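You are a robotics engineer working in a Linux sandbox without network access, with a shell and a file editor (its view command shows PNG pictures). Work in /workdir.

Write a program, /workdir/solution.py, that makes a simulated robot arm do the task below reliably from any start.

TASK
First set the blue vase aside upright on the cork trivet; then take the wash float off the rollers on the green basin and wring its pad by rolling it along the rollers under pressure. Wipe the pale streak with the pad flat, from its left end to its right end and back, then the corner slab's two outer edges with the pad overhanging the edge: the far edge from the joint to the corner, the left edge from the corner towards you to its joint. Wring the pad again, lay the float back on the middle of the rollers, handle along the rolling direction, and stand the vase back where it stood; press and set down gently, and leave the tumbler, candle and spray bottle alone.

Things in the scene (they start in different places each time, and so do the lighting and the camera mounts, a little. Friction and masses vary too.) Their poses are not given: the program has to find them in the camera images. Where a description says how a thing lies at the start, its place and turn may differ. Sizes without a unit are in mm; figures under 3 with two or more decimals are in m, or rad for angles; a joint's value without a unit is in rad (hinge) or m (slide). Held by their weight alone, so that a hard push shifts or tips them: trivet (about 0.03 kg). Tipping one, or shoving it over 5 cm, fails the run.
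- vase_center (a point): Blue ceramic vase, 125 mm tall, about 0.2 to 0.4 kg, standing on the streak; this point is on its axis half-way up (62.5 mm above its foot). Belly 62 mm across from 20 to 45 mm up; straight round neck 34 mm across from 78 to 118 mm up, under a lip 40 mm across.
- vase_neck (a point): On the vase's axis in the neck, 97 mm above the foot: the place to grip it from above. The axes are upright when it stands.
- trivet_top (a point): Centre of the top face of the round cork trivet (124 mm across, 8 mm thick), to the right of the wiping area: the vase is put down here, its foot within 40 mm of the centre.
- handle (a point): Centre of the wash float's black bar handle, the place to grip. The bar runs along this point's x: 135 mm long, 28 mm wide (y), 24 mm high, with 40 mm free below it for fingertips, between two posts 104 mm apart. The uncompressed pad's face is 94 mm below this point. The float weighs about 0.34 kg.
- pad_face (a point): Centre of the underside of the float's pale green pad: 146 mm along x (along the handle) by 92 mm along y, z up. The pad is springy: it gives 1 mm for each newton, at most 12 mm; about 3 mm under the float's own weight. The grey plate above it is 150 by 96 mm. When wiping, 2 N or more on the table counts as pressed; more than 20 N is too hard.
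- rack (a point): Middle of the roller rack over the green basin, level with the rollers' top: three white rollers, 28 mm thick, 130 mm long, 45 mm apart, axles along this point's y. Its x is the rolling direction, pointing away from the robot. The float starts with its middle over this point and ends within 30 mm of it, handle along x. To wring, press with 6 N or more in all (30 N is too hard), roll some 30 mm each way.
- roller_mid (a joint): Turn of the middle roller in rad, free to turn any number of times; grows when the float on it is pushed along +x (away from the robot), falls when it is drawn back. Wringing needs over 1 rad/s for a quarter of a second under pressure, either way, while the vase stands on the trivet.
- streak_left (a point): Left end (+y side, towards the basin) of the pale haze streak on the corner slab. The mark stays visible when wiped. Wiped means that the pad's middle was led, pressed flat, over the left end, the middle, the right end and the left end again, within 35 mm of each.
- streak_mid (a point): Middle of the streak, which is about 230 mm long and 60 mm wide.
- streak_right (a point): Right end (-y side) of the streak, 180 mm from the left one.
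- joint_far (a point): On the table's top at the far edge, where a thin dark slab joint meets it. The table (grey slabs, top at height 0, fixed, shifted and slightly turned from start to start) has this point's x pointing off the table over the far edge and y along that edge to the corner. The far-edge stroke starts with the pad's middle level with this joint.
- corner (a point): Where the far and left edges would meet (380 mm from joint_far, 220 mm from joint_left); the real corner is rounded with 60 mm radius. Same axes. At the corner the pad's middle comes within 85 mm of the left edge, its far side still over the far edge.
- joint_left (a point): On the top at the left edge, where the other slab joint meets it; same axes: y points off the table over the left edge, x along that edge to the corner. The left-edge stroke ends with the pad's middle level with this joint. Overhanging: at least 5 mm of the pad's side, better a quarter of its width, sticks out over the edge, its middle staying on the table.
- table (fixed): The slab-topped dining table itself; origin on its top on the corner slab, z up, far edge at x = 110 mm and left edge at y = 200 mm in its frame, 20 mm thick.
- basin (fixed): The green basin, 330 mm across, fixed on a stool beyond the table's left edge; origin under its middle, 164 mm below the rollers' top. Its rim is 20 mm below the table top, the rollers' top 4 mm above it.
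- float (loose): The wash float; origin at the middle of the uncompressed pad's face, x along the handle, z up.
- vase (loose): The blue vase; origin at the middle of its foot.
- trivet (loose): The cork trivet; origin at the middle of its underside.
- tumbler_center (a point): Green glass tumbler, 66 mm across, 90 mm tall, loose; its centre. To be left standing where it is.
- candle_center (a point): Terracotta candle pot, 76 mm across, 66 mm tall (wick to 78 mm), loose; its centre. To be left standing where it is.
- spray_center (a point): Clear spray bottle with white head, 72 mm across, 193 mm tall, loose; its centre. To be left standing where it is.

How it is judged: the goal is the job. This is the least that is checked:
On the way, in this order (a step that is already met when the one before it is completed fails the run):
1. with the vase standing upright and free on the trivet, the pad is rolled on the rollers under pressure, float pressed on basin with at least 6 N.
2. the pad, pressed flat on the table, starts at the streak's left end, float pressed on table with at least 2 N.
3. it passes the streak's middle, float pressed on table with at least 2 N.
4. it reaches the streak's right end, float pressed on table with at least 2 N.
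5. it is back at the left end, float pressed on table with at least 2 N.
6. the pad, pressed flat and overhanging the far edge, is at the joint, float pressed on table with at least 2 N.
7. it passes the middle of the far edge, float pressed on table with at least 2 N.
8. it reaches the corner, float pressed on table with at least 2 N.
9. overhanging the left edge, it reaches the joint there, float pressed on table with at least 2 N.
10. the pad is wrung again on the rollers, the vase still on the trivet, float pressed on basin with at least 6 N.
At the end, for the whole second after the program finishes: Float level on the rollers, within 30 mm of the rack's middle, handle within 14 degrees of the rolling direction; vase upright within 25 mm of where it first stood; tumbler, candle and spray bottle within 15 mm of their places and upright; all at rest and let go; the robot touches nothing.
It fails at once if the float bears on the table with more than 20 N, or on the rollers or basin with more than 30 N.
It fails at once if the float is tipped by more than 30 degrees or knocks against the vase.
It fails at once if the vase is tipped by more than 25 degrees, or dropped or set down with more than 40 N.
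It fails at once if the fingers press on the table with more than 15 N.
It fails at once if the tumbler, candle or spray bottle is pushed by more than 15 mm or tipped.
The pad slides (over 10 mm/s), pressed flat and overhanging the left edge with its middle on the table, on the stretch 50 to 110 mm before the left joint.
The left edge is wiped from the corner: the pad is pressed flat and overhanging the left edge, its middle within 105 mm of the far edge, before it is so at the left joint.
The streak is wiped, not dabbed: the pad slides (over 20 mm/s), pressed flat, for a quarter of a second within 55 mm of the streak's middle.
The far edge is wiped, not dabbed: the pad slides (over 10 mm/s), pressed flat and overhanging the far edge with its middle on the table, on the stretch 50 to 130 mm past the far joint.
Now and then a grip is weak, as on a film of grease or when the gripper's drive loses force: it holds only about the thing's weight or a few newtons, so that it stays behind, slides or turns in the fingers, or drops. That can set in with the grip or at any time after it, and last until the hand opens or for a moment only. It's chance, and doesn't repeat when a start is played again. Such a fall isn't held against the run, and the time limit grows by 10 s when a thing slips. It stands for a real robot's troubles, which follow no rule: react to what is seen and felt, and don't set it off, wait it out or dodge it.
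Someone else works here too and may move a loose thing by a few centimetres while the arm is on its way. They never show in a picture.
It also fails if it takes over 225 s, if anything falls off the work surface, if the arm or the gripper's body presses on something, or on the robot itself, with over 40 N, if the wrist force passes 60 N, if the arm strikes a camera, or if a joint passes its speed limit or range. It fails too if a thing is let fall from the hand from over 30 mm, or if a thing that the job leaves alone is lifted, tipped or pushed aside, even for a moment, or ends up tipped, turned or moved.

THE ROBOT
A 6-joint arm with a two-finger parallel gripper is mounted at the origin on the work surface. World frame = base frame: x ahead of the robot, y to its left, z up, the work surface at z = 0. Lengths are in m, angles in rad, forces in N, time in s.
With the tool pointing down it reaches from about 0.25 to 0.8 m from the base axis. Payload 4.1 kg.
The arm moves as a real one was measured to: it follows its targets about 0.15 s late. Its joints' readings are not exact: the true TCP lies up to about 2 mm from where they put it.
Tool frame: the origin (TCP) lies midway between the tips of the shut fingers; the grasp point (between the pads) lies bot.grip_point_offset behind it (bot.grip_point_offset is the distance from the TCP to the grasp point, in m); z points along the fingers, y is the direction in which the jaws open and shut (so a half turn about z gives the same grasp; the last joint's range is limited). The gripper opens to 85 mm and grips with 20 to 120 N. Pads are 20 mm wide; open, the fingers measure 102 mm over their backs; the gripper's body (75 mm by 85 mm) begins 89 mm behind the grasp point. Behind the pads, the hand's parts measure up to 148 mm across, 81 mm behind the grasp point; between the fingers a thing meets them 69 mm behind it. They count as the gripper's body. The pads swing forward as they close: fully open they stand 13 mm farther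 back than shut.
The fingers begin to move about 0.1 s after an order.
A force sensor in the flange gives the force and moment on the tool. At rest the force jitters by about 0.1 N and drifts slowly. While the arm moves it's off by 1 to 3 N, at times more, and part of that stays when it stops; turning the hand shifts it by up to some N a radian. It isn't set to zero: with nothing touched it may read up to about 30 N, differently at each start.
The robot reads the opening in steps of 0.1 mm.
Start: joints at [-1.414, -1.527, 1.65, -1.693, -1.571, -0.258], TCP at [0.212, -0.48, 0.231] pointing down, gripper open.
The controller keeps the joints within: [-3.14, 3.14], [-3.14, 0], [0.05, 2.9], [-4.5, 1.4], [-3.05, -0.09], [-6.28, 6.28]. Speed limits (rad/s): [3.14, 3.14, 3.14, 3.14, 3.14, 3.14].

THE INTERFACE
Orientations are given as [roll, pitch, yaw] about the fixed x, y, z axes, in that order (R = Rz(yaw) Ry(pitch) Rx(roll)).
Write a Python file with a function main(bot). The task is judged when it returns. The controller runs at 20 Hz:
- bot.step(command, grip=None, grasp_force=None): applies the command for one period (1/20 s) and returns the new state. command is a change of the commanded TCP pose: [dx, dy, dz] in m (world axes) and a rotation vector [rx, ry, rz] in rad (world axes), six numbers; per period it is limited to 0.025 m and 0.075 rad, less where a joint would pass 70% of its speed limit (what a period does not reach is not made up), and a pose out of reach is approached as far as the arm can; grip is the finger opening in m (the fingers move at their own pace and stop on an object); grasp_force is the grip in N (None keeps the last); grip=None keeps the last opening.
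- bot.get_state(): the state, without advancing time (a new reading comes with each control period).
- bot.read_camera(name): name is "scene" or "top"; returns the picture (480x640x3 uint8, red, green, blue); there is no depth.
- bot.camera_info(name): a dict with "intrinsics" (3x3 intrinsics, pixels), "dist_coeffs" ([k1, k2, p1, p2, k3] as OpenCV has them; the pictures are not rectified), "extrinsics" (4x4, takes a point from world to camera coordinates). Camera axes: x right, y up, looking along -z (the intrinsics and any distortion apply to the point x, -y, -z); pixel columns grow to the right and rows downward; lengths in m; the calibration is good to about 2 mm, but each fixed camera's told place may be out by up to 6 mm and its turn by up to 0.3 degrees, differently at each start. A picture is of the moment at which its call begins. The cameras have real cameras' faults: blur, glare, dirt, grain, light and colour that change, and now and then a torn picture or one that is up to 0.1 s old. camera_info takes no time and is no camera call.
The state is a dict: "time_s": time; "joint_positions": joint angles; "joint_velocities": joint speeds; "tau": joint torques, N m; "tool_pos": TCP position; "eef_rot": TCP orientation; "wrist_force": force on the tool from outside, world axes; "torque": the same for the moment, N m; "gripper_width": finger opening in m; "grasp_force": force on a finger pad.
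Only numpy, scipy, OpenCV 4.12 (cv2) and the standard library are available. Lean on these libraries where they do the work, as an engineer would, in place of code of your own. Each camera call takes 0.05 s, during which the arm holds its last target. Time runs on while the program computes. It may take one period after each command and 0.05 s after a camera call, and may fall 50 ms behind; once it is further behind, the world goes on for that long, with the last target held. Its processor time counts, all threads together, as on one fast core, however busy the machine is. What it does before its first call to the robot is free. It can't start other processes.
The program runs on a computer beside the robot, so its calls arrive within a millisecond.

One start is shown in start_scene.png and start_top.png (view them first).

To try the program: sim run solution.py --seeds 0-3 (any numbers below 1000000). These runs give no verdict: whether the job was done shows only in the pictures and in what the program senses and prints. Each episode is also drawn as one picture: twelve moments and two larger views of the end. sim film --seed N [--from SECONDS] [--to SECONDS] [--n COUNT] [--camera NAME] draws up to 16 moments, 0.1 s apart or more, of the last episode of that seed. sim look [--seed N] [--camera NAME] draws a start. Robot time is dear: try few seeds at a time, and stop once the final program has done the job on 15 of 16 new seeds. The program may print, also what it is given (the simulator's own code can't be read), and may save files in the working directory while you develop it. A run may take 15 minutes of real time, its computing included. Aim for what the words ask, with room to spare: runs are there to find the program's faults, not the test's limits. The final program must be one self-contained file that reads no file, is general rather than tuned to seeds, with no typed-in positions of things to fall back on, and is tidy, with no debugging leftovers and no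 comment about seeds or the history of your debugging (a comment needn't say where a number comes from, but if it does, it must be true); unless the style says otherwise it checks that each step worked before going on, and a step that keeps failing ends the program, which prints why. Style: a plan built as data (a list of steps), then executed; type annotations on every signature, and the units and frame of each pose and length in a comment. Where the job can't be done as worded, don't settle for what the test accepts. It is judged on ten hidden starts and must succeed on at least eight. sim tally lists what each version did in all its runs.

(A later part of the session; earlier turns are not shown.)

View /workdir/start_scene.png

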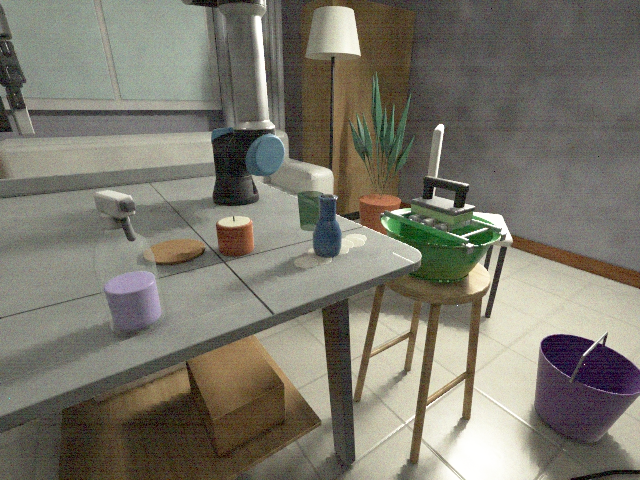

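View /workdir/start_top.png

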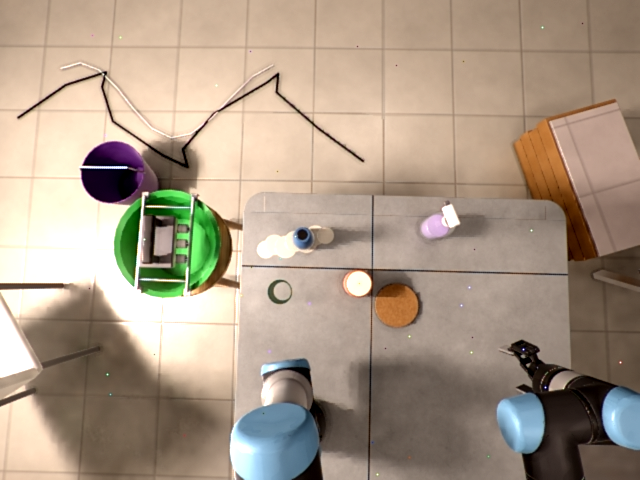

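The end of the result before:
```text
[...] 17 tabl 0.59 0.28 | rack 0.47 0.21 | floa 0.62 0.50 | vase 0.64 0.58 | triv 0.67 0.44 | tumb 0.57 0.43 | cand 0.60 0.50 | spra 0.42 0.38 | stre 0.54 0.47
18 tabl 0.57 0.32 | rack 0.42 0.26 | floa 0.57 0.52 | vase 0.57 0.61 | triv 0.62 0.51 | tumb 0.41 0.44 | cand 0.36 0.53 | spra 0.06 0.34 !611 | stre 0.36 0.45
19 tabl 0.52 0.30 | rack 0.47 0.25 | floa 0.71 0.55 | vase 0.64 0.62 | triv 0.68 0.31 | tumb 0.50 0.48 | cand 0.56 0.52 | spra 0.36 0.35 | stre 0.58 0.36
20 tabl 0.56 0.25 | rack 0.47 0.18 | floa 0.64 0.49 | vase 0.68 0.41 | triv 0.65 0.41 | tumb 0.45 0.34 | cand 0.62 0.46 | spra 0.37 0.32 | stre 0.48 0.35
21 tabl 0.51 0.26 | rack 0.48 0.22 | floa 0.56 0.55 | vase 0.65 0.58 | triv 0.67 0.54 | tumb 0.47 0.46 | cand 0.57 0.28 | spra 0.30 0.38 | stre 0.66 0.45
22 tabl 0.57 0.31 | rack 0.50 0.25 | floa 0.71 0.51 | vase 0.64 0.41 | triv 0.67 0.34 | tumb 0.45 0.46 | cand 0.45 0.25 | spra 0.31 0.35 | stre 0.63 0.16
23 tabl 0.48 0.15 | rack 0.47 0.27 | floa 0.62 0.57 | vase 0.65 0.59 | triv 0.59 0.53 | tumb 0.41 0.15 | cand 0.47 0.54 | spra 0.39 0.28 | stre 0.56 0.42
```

```bash
cd /workdir; cat > dev/offplan.py <<'E'
from off import *
import solution as S
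R=pickle.load(open('/tmp/R.pk','rb'))
class FB:
    grip_point_offset=.0188
def job(i):
    j=Job.__new__(Job);j.poses=R[i][0];j.bot=FB();j.top,j.scene=R[i][4];j.shortfalls=[];j.msg=[];j.report=j.msg.append;j.glance=lambda:[];return j
def run(i):
    j=job(i);P=j.poses;paths=[];t=time.time()
    H=lambda p,h:p+(h-p[2])*Z
    def carry(name,a,b):
        obs=j.obstacles("vase","trivet") if name=='vase' else j.obstacles()
        for h in CARRY_HEIGHTS:
            p=plan_carry(H(a,h),H(b,h),j.bulks(name),obs)
            if p is not None:break
        j.msg.append(f"c{'HIGH' if h>.1 else ''} {room(p,j.bulks(name),obs).min()*1e3:.0f}");paths.append((p,(200,200,200) if name=='float' else (255,0,0),name))
    a=j.with_free_fingers(P['vase']);home=P['vase'];b=j.with_free_fingers(H(P['trivet'],.008));carry('vase',a,b)
    j.msg.append('f %.0f %.0f'%tuple(1e3*room(q[None],j.bulks('vase',OPEN_FINGERS)[1:],j.obstacles('vase'))[0] for q in(a,b)))
    P['vase']=b;cur=[P['rack']]
    def rub(st,f,v):
        carry('float',cur[0],st[0][0]);cur[0]=st[-1][-1];paths.append((st[0],(0,160,0),'float'));j.msg.append(f"room {room(st[0],j.bulks('float'),j.obstacles()).min()*1e3:.0f}")
    j.rub=rub;j.wipe_streak();j.wipe_edges();carry('float',cur[0],P['rack'])
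    im=np.full((300,470,3),255,np.uint8);px=lambda p:np.stack([(.5-p[...,1])*500,(.78-p[...,0])*500],-1).round().astype(np.int32)
    T=P['table'];cv2.polylines(im,[px(to_world(T,[[-.5,.2],[.11,.2],[.11,-.7]]))],False,(0,0,0));cv2.polylines(im,[px(to_world(T,[[-.11,.2],[-.11,-.18],[.11,-.18]]))],False,(0,0,0))
    for p,c,n in paths:
        cv2.polylines(im,[px(p)],False,c)
        if c==(0,160,0):
            for q in p[np.linspace(0,len(p)-1,6).astype(int)]: cv2.polylines(im,[px(to_world(q,[[.075,.048],[-.075,.048],[-.075,-.048],[.075,-.048]]))],True,c)
    for p,b in j.obstacles(): cv2.circle(im,px(p).tolist(),int(b.radius*500),(0,0,255))
    for y in(-.09,0,.09): cv2.circle(im,px(to_world(P['streak'],[0,y])).tolist(),3,(255,0,255),-1)
    cv2.putText(im,str(i),(5,20),0,.7,(0,0,0),2)
    return im,f"{i} {time.time()-t:.1f}s "+' ; '.join(j.msg).replace('the path keeps within','').replace(' mm of the','')
if __name__=='__main__':
    O=Pool(4).map(run,range(len(R)))
    for im,m in O:print(m)
    sel=[int(a) for a in sys.argv[1:]] or range(24)
    cv2.imwrite('/tmp/b.png',np.vstack([np.hstack([O[k][0] for k in sel[r:r+4]]) for r in range(0,len(sel),4)]))
E
export OMP_NUM_THREADS=1 OPENBLAS_NUM_THREADS=1; cd dev; python3 offplan.py; cat > /tmp/v.py <<'E'
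import sys;sys.path.insert(0,'/workdir/dev')
from off import *
R=pickle.load(open('/tmp/R.pk','rb'));ims=[]
for i in map(int,sys.argv[1:]):
    V=[replace(v,camera=c) for v,c in zip(views(i),R[i][4])];ims.append(draw(V,R[i][0]))
cv2.imwrite('/tmp/a.png',np.vstack(ims))
E
python3 /tmp/v.py 9 11 18 22 23
```

View /tmp/a.png

View /tmp/b.png

```text
0 0.3s c 35 ; f 105 35 ;  0 streak ; c 53 ; room 55 ;  0 edges ; c 55 ; room 64 ; c 64
1 0.3s c 34 ; f 78 72 ;  0 streak ; c 34 ; room 34 ;  0 edges ; c 34 ; room 42 ; c 42
2 0.3s c 31 ; f 33 31 ;  13 streak ; c 13 ; room 13 ;  0 edges ; c 13 ; room 20 ; c 22
3 0.3s c 30 ; f 57 85 ;  3 streak ; c 20 ; room 13 ;  0 edges ; c 20 ; room 38 ; c 38
4 0.3s c 33 ; f 56 39 ;  9 streak ; c 14 ; room 13 ;  0 edges ; c 14 ; room 55 ; c 56
5 0.3s c 31 ; f 110 31 ;  10 streak ; c 96 ; room 13 ;  0 edges ; c 50 ; room 55 ; c 55
6 0.3s c 35 ; f 31 100 ;  70 streak ; c 4 ; room 4 ;  0 edges ; c 4 ; room 18 ; c 48
7 0.3s c 30 ; f 59 30 ;  9 streak ; c 38 ; room 13 ;  0 edges ; c 37 ; room 45 ; c 125
8 0.3s c 30 ; f 116 51 ;  0 streak ; c 100 ; room 71 ;  0 edges ; c 88 ; room 89 ; c 89
9 0.3s c 37 ; f 117 37 ;  0 streak ; c 88 ; room 64 ;  0 edges ; c 37 ; room 37 ; c 65
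10 0.3s c 33 ; f 88 33 ;  0 streak ; c 30 ; room 22 ;  0 edges ; c 30 ; room 18 ; c 18
11 0.3s c 30 ; f 52 84 ;  18 streak ; c 20 ; room 7 ;  0 edges ; c 20 ; room 78 ; c 78
12 0.3s c 33 ; f 89 91 ;  5 streak ; c 38 ; room 18 ;  0 edges ; c 38 ; room 69 ; c 69
13 0.3s c 35 ; f 33 35 ;  10 streak ; c 17 ; room 17 ;  0 edges ; c 17 ; room 21 ; c 21
14 0.3s c 33 ; f 112 66 ;  5 streak ; c 86 ; room 36 ;  0 edges ; c 46 ; room 57 ; c 78
15 0.3s c 59 ; f 104 70 ;  0 streak ; c 57 ; room 20 ;  0 edges ; c 57 ; room 87 ; c 87
16 0.3s c 32 ; f 106 57 ;  0 streak ; c 92 ; room 44 ;  56 edges ; c 7 ; room 7 ; c 56
17 0.3s c 30 ; f 52 33 ;  21 streak ; c 99 ; room 12 ;  0 edges ; c 33 ; room 71 ; c 92
18 0.3s c 48 ; f 41 76 ;  15 streak ; c 21 ; room 11 ;  0 edges ; c 21 ; room 64 ; c 84
19 0.3s c 32 ; f 35 35 ;  23 streak ; c 77 ; room 10 ;  0 edges ; c 62 ; room 93 ; c 121
20 0.4s c 64 ; f 101 65 ;  46 streak ; c 63 ; room 6 ;  0 edges ; c 94 ; room 67 ; c 67
21 0.3s c 36 ; f 51 37 ;  6 streak ; c 50 ; room 15 ;  0 edges ; c 54 ; room 54 ; c 61
22 0.3s c 37 ; f 125 37 ;  0 streak ; c 56 ; room 58 ;  0 edges ; c 58 ; room 50 ; c 50
23 0.3s c 30 ; f 41 55 ;  6 streak ; c 15 ; room 13 ;  0 edges ; c 15 ; room 33 ; c 33
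```

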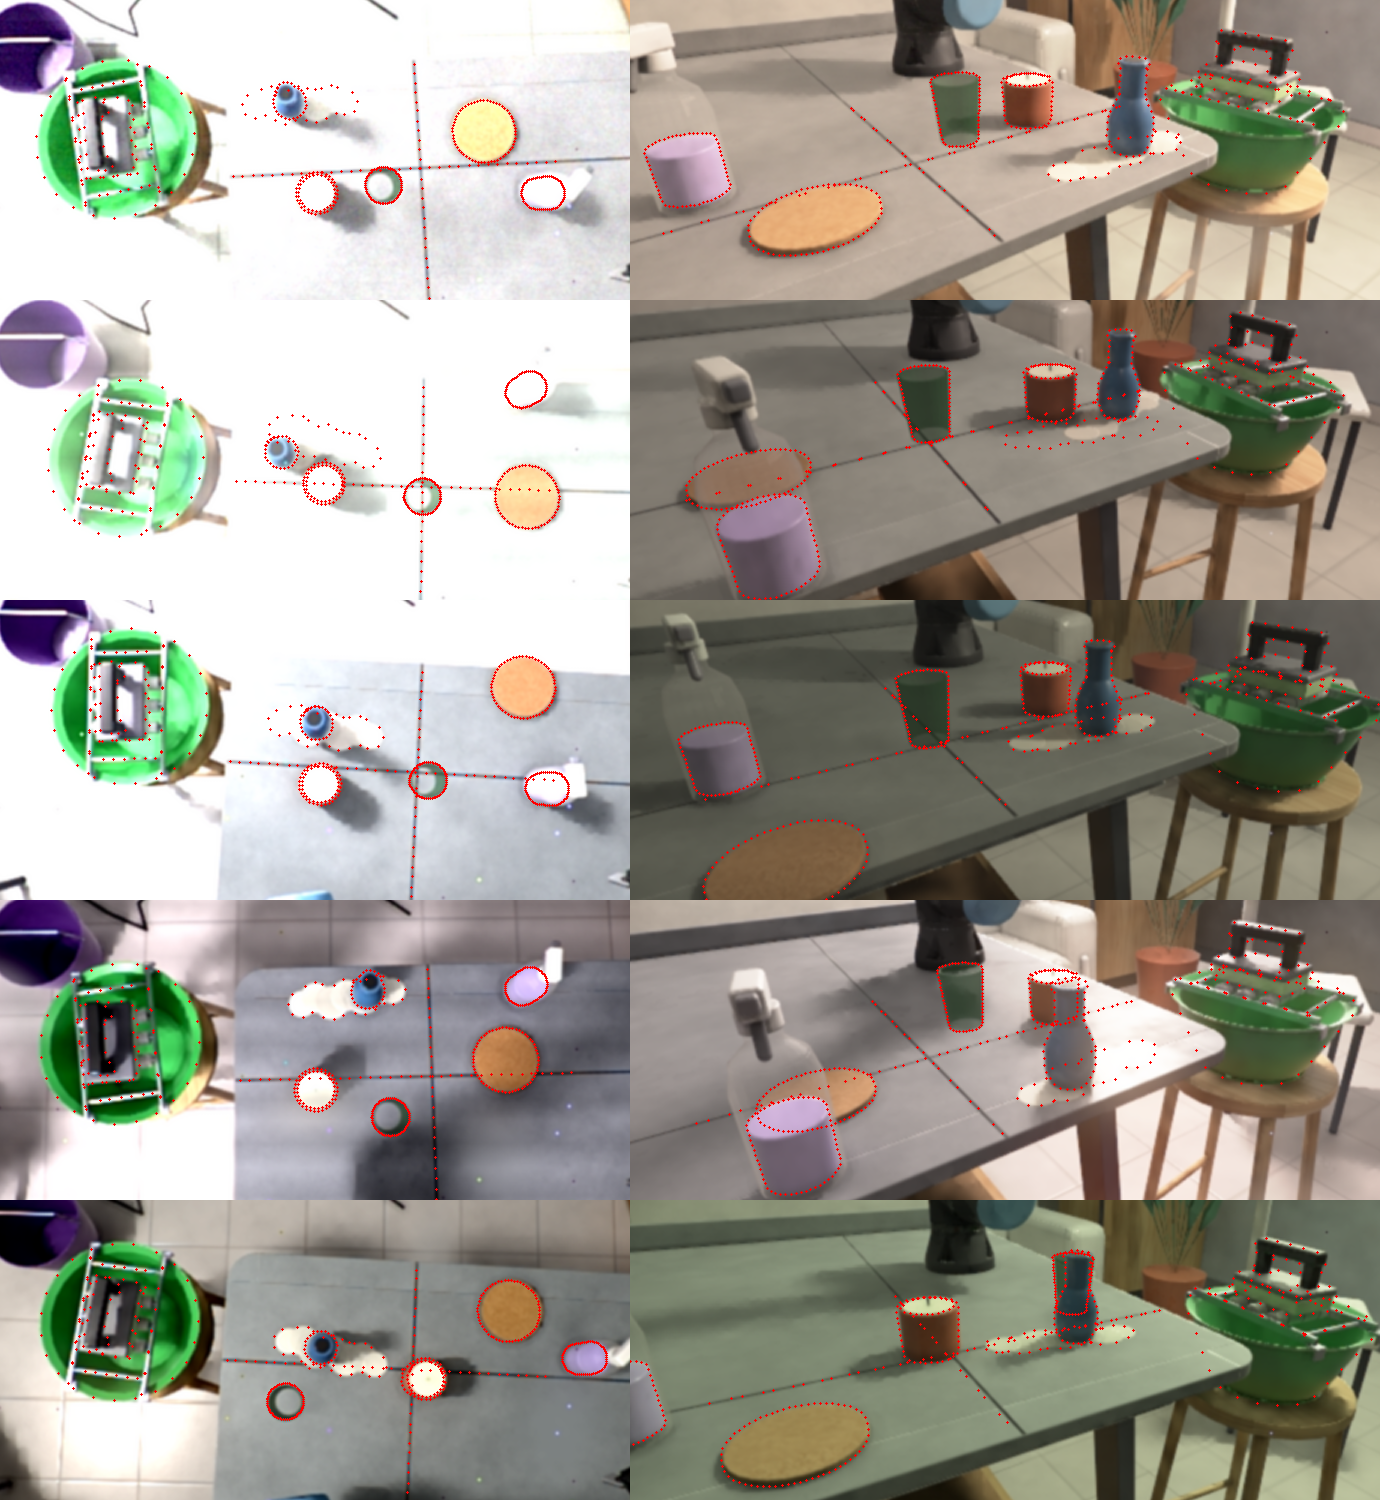

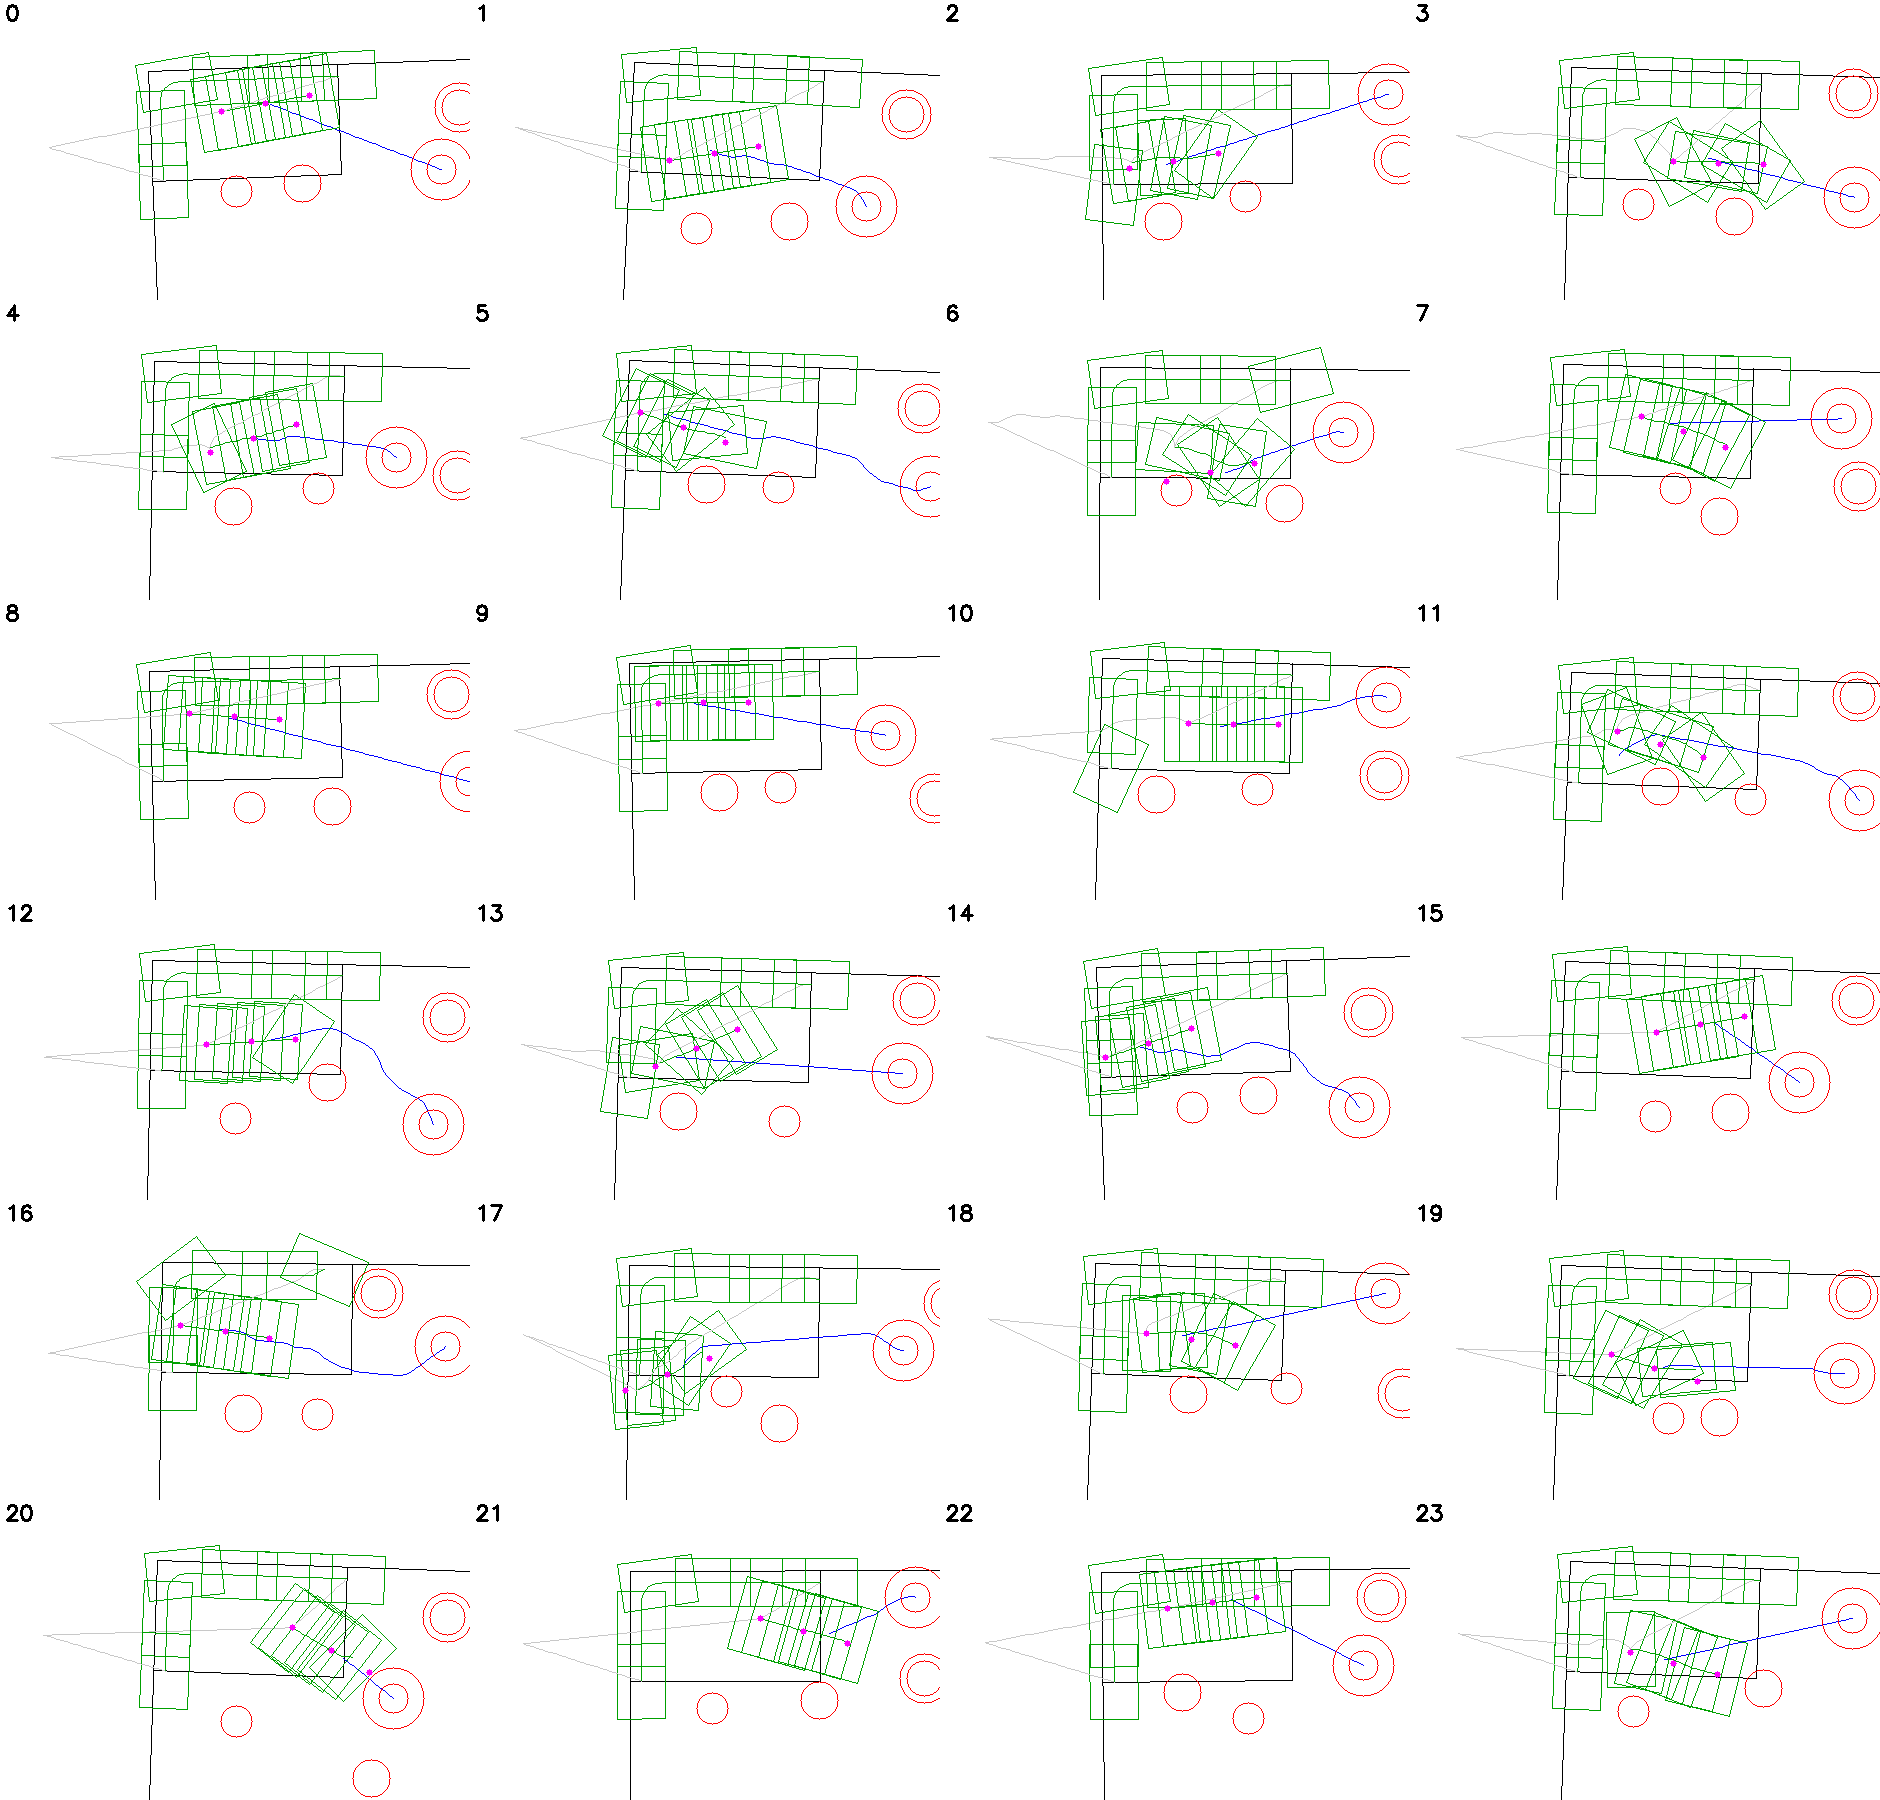

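```bash
cd /workdir; python3 - <<'E'
s=open('solution.py').read()
def R(a,b):
    global s
    assert s.count(a)==1,a
    s=s.replace(a,b)
R('''    """The best-matching pose within reach = (x [m], y [m], yaw [rad]) of a centre pose, along
    that pose's axes. The views may disagree within a window of `slack` grid cells."""
    places = to_world(centre, lattice(span(reach[0], GRID), span(reach[1], GRID), [0])[:, :, 0])
''','''    """The best-matching pose within reach = (x [m], y [m], yaw [rad]) of a centre pose, along
    the thing's own axes. The views may disagree within a window of `slack` grid cells."""
    places = lattice(span(reach[0], GRID), span(reach[1], GRID), [0])[:, :, 0]
''')
R("poses = np.insert(places, 3, yaw, -1)\n","poses = np.insert(turned(places, yaw) + centre[:3], 3, yaw, -1)\n")
R('''    landmarks = []
    for name, points in marks.items():
        model = MODELS[name]
        fits = [refine([v], name, search([v], model, poses[name], (0.025, 0.025, 0))) for v in views]
        for point in points:
            pixels = {view.camera: view.camera.project(to_world(fit, point))
                      for view, fit in zip(views, fits) if view.scores(model, fit) > LEAST_MATCH}
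''','''    shifts = lattice(span(0.03, 0.002), span(0.03, 0.002), [0], [0]).reshape(-1, 4)
    landmarks = []
    for name, points in marks.items():
        model, near = MODELS[name], poses[name] + shifts
        fits = [refine([view], name, near[view.scores(model, near).argmax()]) for view in views]
        for point in points:
            pixels = {view.camera: view.camera.project(to_world(fit, point))
                      for view, fit in zip(views, fits) if view.scores(model, fit) > 0.22}
''')
R("centre, (0.07, 0.11, 0.8)","centre, (0.025, 0.10, 0.8)")
R("for nudge in (0, 0.015, 0.030):","for nudge in (0, 0.02, 0.04):")
R('''[*self.obstacles("trivet"), trivet]''','''[*self.obstacles("trivet", "vase"), trivet]''')
open('solution.py','w').write(s)
E
sed -i 's/(.07,.11,.8)/(.025,.1,.8)/' dev/off.py
export OMP_NUM_THREADS=1 OPENBLAS_NUM_THREADS=1; (cd dev; python3 off.py | sed -n '11,13p;20,25p'; python3 offplan.py | sed -n '12p;21p'); sim run dev/wrap.py --seeds 0
```

```text
9 tabl 0.60 0.39 | rack 0.40 0.27 | floa 0.49 0.55 | vase 0.50 0.66 | triv 0.41 0.53 | tumb 0.39 0.45 | cand 0.31 0.46 | spra 0.05 0.34 | stre 0.11 0.44
10 tabl 0.57 0.40 | rack 0.49 0.24 | floa 0.67 0.57 | vase 0.66 0.61 | triv 0.65 0.55 | tumb 0.35 0.40 | cand 0.49 0.25 | spra 0.29 0.38 | stre 0.44 0.39
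11 tabl 0.35 0.33 | rack 0.29 0.27 | floa 0.45 0.56 | vase 0.41 0.66 | triv 0.52 0.35 | tumb 0.39 0.47 | cand 0.30 0.51 | spra 0.03 0.38 | stre 0.00 0.44
18 tabl 0.57 0.32 | rack 0.42 0.26 | floa 0.57 0.51 | vase 0.56 0.61 | triv 0.62 0.50 | tumb 0.41 0.43 | cand 0.36 0.53 | spra 0.06 0.34 !611 | stre 0.36 0.45
19 tabl 0.53 0.29 | rack 0.46 0.25 | floa 0.71 0.55 | vase 0.64 0.61 | triv 0.68 0.31 | tumb 0.50 0.49 | cand 0.56 0.52 | spra 0.36 0.35 | stre 0.58 0.36
20 tabl 0.56 0.25 | rack 0.47 0.18 | floa 0.64 0.49 | vase 0.68 0.41 | triv 0.65 0.41 | tumb 0.45 0.34 | cand 0.62 0.46 | spra 0.37 0.32 | stre 0.48 0.35
21 tabl 0.53 0.28 | rack 0.48 0.24 | floa 0.56 0.55 | vase 0.64 0.58 | triv 0.67 0.54 | tumb 0.49 0.47 | cand 0.57 0.28 | spra 0.29 0.38 | stre 0.67 0.46
22 tabl 0.56 0.31 | rack 0.50 0.25 | floa 0.71 0.51 | vase 0.64 0.41 | triv 0.67 0.34 | tumb 0.45 0.46 | cand 0.45 0.25 | spra 0.31 0.35 | stre 0.63 0.16
23 tabl 0.48 0.26 | rack 0.48 0.29 | floa 0.62 0.58 | vase 0.66 0.59 | triv 0.67 0.54 | tumb 0.45 0.19 | cand 0.58 0.55 | spra 0.41 0.29 | stre 0.58 0.44
11 0.3s c 30 ; f 52 84 ;  31 streak ; c 53 ; room 10 ;  0 edges ; c 33 ; room 78 ; c 78
20 0.4s c 64 ; f 100 65 ;  15 streak ; c 63 ; room -26 ;  0 edges ; c 94 ; room 67 ; c 67
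seed 0: ran (44.22 s, 5.37 s of it while the program computed)
  peaks (forces smoothed over 0.04 s; joint_speed as a share of its limit): {'wrist_N': 5.32, 'joint_speed': 0.33}
  printed:
       0.0 s  survey the scene
       7.1 s  set the vase on the trivet
      31.4 s  try 1 failed: the hand met something in its way
      35.8 s  try 2 failed: the hand met something in its way
      38.6 s  try 3 failed: the hand met something in its way
      42.9 s  try 4 failed: the hand met something in its way
      42.9 s  STOPPED: could not set the vase on the trivet in 4 tries, for the reasons above
    /workdir/data/r_1799223962115.pk moved {'trivet': 0.5, 'tumbler': 0.5, 'candle': 0.0, 'spray': 0.5, 'vase': 327.1, 'float': 0.5}
seed 0 drawn, picture: /workdir/pics/film_36_0.png
1 run
```

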